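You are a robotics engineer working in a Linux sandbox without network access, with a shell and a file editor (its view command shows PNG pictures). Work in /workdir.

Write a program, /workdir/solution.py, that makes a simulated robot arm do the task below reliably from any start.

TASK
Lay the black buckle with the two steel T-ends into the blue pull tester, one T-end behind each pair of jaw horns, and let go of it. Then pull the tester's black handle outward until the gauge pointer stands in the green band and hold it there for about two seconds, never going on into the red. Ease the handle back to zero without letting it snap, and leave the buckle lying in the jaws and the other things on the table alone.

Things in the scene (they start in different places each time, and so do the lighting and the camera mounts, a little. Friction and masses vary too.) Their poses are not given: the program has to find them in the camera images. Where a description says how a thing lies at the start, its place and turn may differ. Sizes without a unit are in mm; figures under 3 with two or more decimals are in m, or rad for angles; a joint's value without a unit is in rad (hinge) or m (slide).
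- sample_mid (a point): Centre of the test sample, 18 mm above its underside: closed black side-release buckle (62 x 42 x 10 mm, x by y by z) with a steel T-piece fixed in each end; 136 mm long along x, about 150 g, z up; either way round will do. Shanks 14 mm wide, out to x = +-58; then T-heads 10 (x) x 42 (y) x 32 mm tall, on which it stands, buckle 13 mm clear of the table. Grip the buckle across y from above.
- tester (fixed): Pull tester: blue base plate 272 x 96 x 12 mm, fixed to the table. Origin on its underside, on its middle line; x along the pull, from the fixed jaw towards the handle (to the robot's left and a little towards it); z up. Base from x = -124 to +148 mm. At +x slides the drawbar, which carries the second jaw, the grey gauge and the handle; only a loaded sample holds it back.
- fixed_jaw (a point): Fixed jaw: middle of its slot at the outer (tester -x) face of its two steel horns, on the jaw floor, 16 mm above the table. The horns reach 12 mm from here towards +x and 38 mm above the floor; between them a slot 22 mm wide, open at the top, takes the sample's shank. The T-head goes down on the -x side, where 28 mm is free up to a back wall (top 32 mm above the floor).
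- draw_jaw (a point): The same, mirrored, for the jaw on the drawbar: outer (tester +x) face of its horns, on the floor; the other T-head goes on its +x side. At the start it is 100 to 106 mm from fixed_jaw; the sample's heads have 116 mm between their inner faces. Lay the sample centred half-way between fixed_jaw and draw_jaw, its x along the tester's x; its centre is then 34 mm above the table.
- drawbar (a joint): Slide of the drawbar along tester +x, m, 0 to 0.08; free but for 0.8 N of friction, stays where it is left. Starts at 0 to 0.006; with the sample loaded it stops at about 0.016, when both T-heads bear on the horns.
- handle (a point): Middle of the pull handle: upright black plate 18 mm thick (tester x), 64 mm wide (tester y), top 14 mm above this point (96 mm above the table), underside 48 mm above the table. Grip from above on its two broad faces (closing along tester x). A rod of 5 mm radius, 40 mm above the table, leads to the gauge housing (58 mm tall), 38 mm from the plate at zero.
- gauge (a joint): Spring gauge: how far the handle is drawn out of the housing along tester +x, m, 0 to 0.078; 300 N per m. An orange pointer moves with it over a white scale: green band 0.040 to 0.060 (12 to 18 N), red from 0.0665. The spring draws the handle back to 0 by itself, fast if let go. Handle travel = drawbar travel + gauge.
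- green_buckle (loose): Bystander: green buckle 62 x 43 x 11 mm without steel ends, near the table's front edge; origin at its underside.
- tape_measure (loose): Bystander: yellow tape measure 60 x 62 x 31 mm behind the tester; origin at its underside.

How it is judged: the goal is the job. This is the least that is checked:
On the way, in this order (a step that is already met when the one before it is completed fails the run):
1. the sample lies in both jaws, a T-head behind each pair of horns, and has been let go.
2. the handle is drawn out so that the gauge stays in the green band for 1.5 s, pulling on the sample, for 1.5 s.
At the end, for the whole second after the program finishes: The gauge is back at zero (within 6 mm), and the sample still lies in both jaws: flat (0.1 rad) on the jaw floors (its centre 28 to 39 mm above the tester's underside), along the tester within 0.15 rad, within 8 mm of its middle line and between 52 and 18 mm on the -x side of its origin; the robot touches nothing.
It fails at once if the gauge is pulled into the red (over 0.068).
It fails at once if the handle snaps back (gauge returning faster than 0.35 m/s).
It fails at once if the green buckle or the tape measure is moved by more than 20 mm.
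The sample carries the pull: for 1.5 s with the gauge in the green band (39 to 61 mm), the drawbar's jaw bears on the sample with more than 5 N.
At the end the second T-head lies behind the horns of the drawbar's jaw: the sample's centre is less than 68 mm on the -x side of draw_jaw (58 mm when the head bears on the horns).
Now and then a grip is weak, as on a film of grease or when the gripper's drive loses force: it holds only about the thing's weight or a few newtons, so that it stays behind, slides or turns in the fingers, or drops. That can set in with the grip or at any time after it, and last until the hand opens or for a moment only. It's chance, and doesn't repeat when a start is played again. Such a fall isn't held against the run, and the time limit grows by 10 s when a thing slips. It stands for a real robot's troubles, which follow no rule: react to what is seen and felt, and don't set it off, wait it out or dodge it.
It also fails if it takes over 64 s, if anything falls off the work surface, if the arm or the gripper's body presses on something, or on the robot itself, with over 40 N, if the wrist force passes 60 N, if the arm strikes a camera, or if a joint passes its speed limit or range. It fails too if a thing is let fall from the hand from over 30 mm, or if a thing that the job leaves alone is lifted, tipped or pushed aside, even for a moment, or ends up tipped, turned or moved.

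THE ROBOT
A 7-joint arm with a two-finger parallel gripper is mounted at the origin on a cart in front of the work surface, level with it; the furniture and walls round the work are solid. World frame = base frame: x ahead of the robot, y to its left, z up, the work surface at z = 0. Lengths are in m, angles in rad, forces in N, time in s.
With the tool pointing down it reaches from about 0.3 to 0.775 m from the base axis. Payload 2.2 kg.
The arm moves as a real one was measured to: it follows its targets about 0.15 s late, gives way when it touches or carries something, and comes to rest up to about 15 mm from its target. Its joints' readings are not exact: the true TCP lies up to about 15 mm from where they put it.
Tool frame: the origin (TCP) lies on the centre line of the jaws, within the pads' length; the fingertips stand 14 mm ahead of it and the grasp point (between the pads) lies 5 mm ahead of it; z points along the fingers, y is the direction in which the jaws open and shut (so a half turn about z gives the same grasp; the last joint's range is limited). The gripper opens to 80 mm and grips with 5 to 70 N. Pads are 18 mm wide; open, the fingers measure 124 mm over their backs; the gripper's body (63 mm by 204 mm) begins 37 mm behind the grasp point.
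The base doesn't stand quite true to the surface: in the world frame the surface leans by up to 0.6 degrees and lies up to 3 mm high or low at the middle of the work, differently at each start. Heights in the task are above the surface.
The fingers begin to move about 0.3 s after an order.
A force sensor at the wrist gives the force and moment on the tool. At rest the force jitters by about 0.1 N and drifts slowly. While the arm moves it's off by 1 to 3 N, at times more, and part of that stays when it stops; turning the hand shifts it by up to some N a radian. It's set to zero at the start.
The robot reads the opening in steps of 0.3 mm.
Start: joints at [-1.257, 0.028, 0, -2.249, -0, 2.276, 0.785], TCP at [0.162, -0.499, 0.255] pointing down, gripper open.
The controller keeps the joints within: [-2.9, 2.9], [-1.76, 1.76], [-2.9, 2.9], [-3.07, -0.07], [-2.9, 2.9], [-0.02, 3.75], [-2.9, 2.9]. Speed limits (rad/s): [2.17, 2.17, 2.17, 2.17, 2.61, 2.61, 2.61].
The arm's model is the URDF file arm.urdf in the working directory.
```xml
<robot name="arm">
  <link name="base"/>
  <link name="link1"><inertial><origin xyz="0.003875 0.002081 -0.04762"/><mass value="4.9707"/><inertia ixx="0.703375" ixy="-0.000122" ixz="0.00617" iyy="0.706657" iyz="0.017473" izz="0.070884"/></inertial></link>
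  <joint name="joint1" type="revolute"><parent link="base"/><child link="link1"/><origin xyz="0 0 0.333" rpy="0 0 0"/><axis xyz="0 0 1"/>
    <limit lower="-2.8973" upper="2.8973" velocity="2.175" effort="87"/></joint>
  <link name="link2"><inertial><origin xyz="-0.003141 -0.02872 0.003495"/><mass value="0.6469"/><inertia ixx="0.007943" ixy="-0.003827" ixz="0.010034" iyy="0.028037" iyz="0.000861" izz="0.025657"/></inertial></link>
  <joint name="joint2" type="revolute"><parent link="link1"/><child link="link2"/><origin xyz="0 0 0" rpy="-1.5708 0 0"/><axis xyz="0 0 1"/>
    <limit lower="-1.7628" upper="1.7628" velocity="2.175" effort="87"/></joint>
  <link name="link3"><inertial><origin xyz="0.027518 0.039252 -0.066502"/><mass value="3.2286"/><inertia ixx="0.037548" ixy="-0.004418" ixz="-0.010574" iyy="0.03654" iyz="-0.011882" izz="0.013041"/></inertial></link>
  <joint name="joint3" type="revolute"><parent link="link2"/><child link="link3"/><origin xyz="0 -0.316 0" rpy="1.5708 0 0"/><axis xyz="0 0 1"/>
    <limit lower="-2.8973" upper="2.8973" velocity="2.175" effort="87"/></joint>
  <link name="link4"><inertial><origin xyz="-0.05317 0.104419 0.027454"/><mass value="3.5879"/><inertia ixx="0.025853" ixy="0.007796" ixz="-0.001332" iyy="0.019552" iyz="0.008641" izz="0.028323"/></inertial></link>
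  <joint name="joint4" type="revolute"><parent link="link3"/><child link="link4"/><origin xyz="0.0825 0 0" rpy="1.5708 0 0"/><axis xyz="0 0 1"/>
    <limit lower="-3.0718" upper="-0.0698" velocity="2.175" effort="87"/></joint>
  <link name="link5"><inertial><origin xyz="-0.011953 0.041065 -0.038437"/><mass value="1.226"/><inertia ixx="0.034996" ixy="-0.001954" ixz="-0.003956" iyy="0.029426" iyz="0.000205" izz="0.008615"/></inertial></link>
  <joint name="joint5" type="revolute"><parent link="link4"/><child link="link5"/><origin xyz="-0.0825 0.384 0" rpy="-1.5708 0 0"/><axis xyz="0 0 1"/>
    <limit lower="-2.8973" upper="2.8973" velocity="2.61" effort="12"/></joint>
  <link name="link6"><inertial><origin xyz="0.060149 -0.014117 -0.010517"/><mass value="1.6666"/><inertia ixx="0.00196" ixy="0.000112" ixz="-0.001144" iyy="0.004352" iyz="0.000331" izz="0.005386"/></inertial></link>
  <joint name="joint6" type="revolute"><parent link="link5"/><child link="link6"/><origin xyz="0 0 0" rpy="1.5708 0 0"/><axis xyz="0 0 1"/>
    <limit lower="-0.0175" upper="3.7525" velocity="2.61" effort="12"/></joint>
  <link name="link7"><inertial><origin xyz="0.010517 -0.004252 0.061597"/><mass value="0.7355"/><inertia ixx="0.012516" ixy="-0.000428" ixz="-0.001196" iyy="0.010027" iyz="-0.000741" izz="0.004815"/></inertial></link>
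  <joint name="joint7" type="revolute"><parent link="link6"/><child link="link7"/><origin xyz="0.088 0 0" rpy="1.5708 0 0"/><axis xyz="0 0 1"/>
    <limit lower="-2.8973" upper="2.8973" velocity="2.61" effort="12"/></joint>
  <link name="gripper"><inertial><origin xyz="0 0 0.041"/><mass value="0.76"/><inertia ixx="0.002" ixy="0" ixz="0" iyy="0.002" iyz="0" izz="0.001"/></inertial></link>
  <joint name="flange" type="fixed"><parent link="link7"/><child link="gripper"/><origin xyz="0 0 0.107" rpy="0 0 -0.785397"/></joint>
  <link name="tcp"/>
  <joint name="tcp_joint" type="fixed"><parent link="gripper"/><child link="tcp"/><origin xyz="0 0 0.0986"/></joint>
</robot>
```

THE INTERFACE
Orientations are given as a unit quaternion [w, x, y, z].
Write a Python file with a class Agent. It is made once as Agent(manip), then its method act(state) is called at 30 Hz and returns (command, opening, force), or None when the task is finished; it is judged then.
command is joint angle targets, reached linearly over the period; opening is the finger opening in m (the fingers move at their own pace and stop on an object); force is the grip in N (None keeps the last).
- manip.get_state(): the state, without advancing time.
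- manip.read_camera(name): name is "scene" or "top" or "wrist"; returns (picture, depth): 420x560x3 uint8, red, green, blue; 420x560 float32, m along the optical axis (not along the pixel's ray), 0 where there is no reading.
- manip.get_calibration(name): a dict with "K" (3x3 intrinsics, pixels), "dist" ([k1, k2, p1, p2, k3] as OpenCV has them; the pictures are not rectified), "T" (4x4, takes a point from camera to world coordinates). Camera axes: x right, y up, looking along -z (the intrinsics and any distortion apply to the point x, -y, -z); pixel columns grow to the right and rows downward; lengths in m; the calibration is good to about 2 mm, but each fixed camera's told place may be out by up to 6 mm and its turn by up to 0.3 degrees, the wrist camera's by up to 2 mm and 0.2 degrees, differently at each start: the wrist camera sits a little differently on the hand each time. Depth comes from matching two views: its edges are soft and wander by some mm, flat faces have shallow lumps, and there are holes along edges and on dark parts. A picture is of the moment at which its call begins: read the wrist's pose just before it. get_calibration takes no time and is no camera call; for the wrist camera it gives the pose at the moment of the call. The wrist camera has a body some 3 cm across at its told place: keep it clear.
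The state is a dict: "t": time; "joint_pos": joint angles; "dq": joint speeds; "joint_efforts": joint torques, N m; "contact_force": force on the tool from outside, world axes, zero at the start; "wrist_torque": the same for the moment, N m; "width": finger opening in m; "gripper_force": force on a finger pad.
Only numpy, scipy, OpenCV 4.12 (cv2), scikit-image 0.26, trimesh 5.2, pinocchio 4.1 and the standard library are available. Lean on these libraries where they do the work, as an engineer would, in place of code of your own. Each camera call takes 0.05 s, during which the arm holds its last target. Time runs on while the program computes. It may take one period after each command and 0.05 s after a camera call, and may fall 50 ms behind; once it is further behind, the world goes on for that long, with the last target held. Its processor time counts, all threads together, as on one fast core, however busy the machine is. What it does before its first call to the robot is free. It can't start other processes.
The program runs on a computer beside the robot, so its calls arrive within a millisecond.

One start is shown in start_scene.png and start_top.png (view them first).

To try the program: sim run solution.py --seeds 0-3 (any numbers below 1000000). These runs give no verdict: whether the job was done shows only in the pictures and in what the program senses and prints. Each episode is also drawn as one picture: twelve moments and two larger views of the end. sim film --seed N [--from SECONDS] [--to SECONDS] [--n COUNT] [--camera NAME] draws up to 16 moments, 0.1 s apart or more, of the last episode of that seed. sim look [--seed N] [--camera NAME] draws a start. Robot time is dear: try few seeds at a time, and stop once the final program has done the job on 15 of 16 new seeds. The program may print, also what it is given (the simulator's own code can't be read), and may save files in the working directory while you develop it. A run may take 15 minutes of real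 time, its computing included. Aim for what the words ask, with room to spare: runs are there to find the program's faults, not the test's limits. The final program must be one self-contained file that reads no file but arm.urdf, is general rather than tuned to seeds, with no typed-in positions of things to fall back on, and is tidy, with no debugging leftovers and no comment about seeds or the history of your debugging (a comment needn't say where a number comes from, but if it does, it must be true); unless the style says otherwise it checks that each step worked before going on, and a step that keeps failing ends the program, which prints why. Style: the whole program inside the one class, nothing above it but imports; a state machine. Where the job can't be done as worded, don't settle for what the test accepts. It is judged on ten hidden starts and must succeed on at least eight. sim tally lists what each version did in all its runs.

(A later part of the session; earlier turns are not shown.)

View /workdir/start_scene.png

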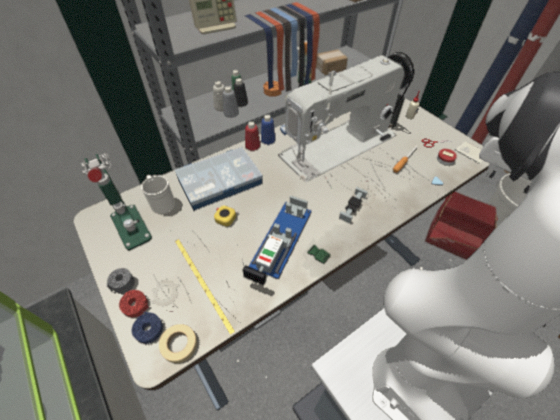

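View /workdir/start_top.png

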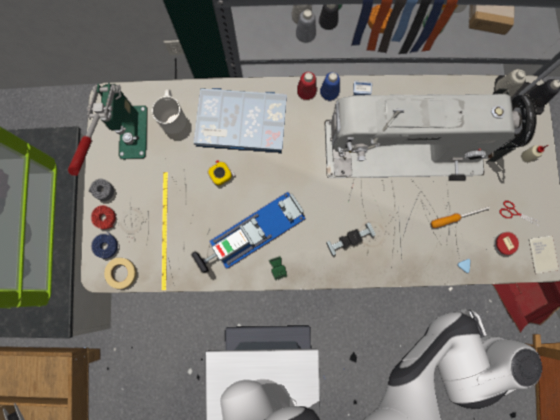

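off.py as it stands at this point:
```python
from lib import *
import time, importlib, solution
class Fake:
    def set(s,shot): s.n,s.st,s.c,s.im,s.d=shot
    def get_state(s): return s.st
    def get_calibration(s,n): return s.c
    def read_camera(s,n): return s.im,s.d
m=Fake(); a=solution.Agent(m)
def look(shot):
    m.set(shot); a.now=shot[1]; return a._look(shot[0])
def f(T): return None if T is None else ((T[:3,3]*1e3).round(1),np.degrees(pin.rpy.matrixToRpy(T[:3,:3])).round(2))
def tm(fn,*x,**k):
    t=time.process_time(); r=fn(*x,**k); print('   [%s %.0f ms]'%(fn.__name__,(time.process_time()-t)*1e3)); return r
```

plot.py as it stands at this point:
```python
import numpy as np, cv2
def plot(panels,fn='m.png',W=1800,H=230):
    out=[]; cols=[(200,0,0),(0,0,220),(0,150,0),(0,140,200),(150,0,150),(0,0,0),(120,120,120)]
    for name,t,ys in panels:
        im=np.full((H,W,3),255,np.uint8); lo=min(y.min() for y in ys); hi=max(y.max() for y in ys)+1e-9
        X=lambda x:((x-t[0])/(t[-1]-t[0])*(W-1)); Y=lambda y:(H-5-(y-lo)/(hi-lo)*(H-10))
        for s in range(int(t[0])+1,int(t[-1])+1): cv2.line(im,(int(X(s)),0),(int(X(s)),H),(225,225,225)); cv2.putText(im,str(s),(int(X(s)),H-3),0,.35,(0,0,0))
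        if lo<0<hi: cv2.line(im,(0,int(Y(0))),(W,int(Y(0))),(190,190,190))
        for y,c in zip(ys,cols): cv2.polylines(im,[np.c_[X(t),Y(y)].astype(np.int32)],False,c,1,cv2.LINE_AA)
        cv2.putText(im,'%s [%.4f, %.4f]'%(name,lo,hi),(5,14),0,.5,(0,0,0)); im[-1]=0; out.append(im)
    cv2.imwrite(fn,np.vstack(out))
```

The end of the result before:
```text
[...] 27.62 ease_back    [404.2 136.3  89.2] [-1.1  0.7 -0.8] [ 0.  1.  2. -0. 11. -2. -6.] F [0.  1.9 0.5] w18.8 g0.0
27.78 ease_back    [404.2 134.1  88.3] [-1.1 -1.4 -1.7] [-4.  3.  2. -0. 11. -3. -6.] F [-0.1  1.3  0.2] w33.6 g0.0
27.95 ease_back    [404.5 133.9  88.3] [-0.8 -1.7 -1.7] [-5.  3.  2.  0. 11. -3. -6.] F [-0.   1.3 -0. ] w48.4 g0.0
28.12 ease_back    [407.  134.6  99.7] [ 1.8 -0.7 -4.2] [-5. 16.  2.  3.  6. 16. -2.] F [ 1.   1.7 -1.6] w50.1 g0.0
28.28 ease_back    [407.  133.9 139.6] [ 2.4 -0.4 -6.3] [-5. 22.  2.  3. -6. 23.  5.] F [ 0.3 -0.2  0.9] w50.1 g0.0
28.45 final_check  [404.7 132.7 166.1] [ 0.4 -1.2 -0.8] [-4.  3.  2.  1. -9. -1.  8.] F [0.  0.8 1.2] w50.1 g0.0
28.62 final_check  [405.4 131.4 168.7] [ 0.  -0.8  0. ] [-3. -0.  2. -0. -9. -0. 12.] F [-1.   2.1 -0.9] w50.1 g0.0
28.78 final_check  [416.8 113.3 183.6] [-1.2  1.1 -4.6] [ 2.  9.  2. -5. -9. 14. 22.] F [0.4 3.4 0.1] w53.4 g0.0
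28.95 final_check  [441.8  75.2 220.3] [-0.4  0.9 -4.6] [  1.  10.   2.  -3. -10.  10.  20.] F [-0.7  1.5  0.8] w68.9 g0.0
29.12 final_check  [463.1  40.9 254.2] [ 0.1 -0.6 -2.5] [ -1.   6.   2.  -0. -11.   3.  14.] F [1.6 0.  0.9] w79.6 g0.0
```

View /workdir/pics/film_4_1.png

```bash
cd /workdir; cat > a4.py <<'E'
from off import *
from plot import plot
import glob
log,sh=pickle.load(open(sorted(glob.glob('logs/*'))[-1],'rb'))
w=[s[0][3][...,::-1] for s in sh if s[0][0]=='wrist']; P=[]; crops=[]
for shot,state,ctx in sh:
    if shot[0]=='top' and ctx['tester_top'] is not None:
        m.set(shot); a.__dict__.update(ctx); a._see_pointer(); r,g,b=a.profile; P.append((state,np.arange(30,130,.5)/10,[b,r,g]))
        u,v=proj(shot[2],a._apply(a.tester_top,np.array([.2,0,.058]))).astype(int); crops.append(cv2.resize(shot[3][v-21:v+21,u-28:u+28,::-1],None,fx=10,fy=10,interpolation=0))
ims=(w+crops+[w[0]*0]*9)[:9]; cv2.imwrite('m2.png',np.vstack([np.hstack(ims[i:i+3]) for i in (0,3,6)])); plot(P,H=350,W=1000)
E
python3 a4.py
```

View /workdir/m2.png

View /workdir/m.png

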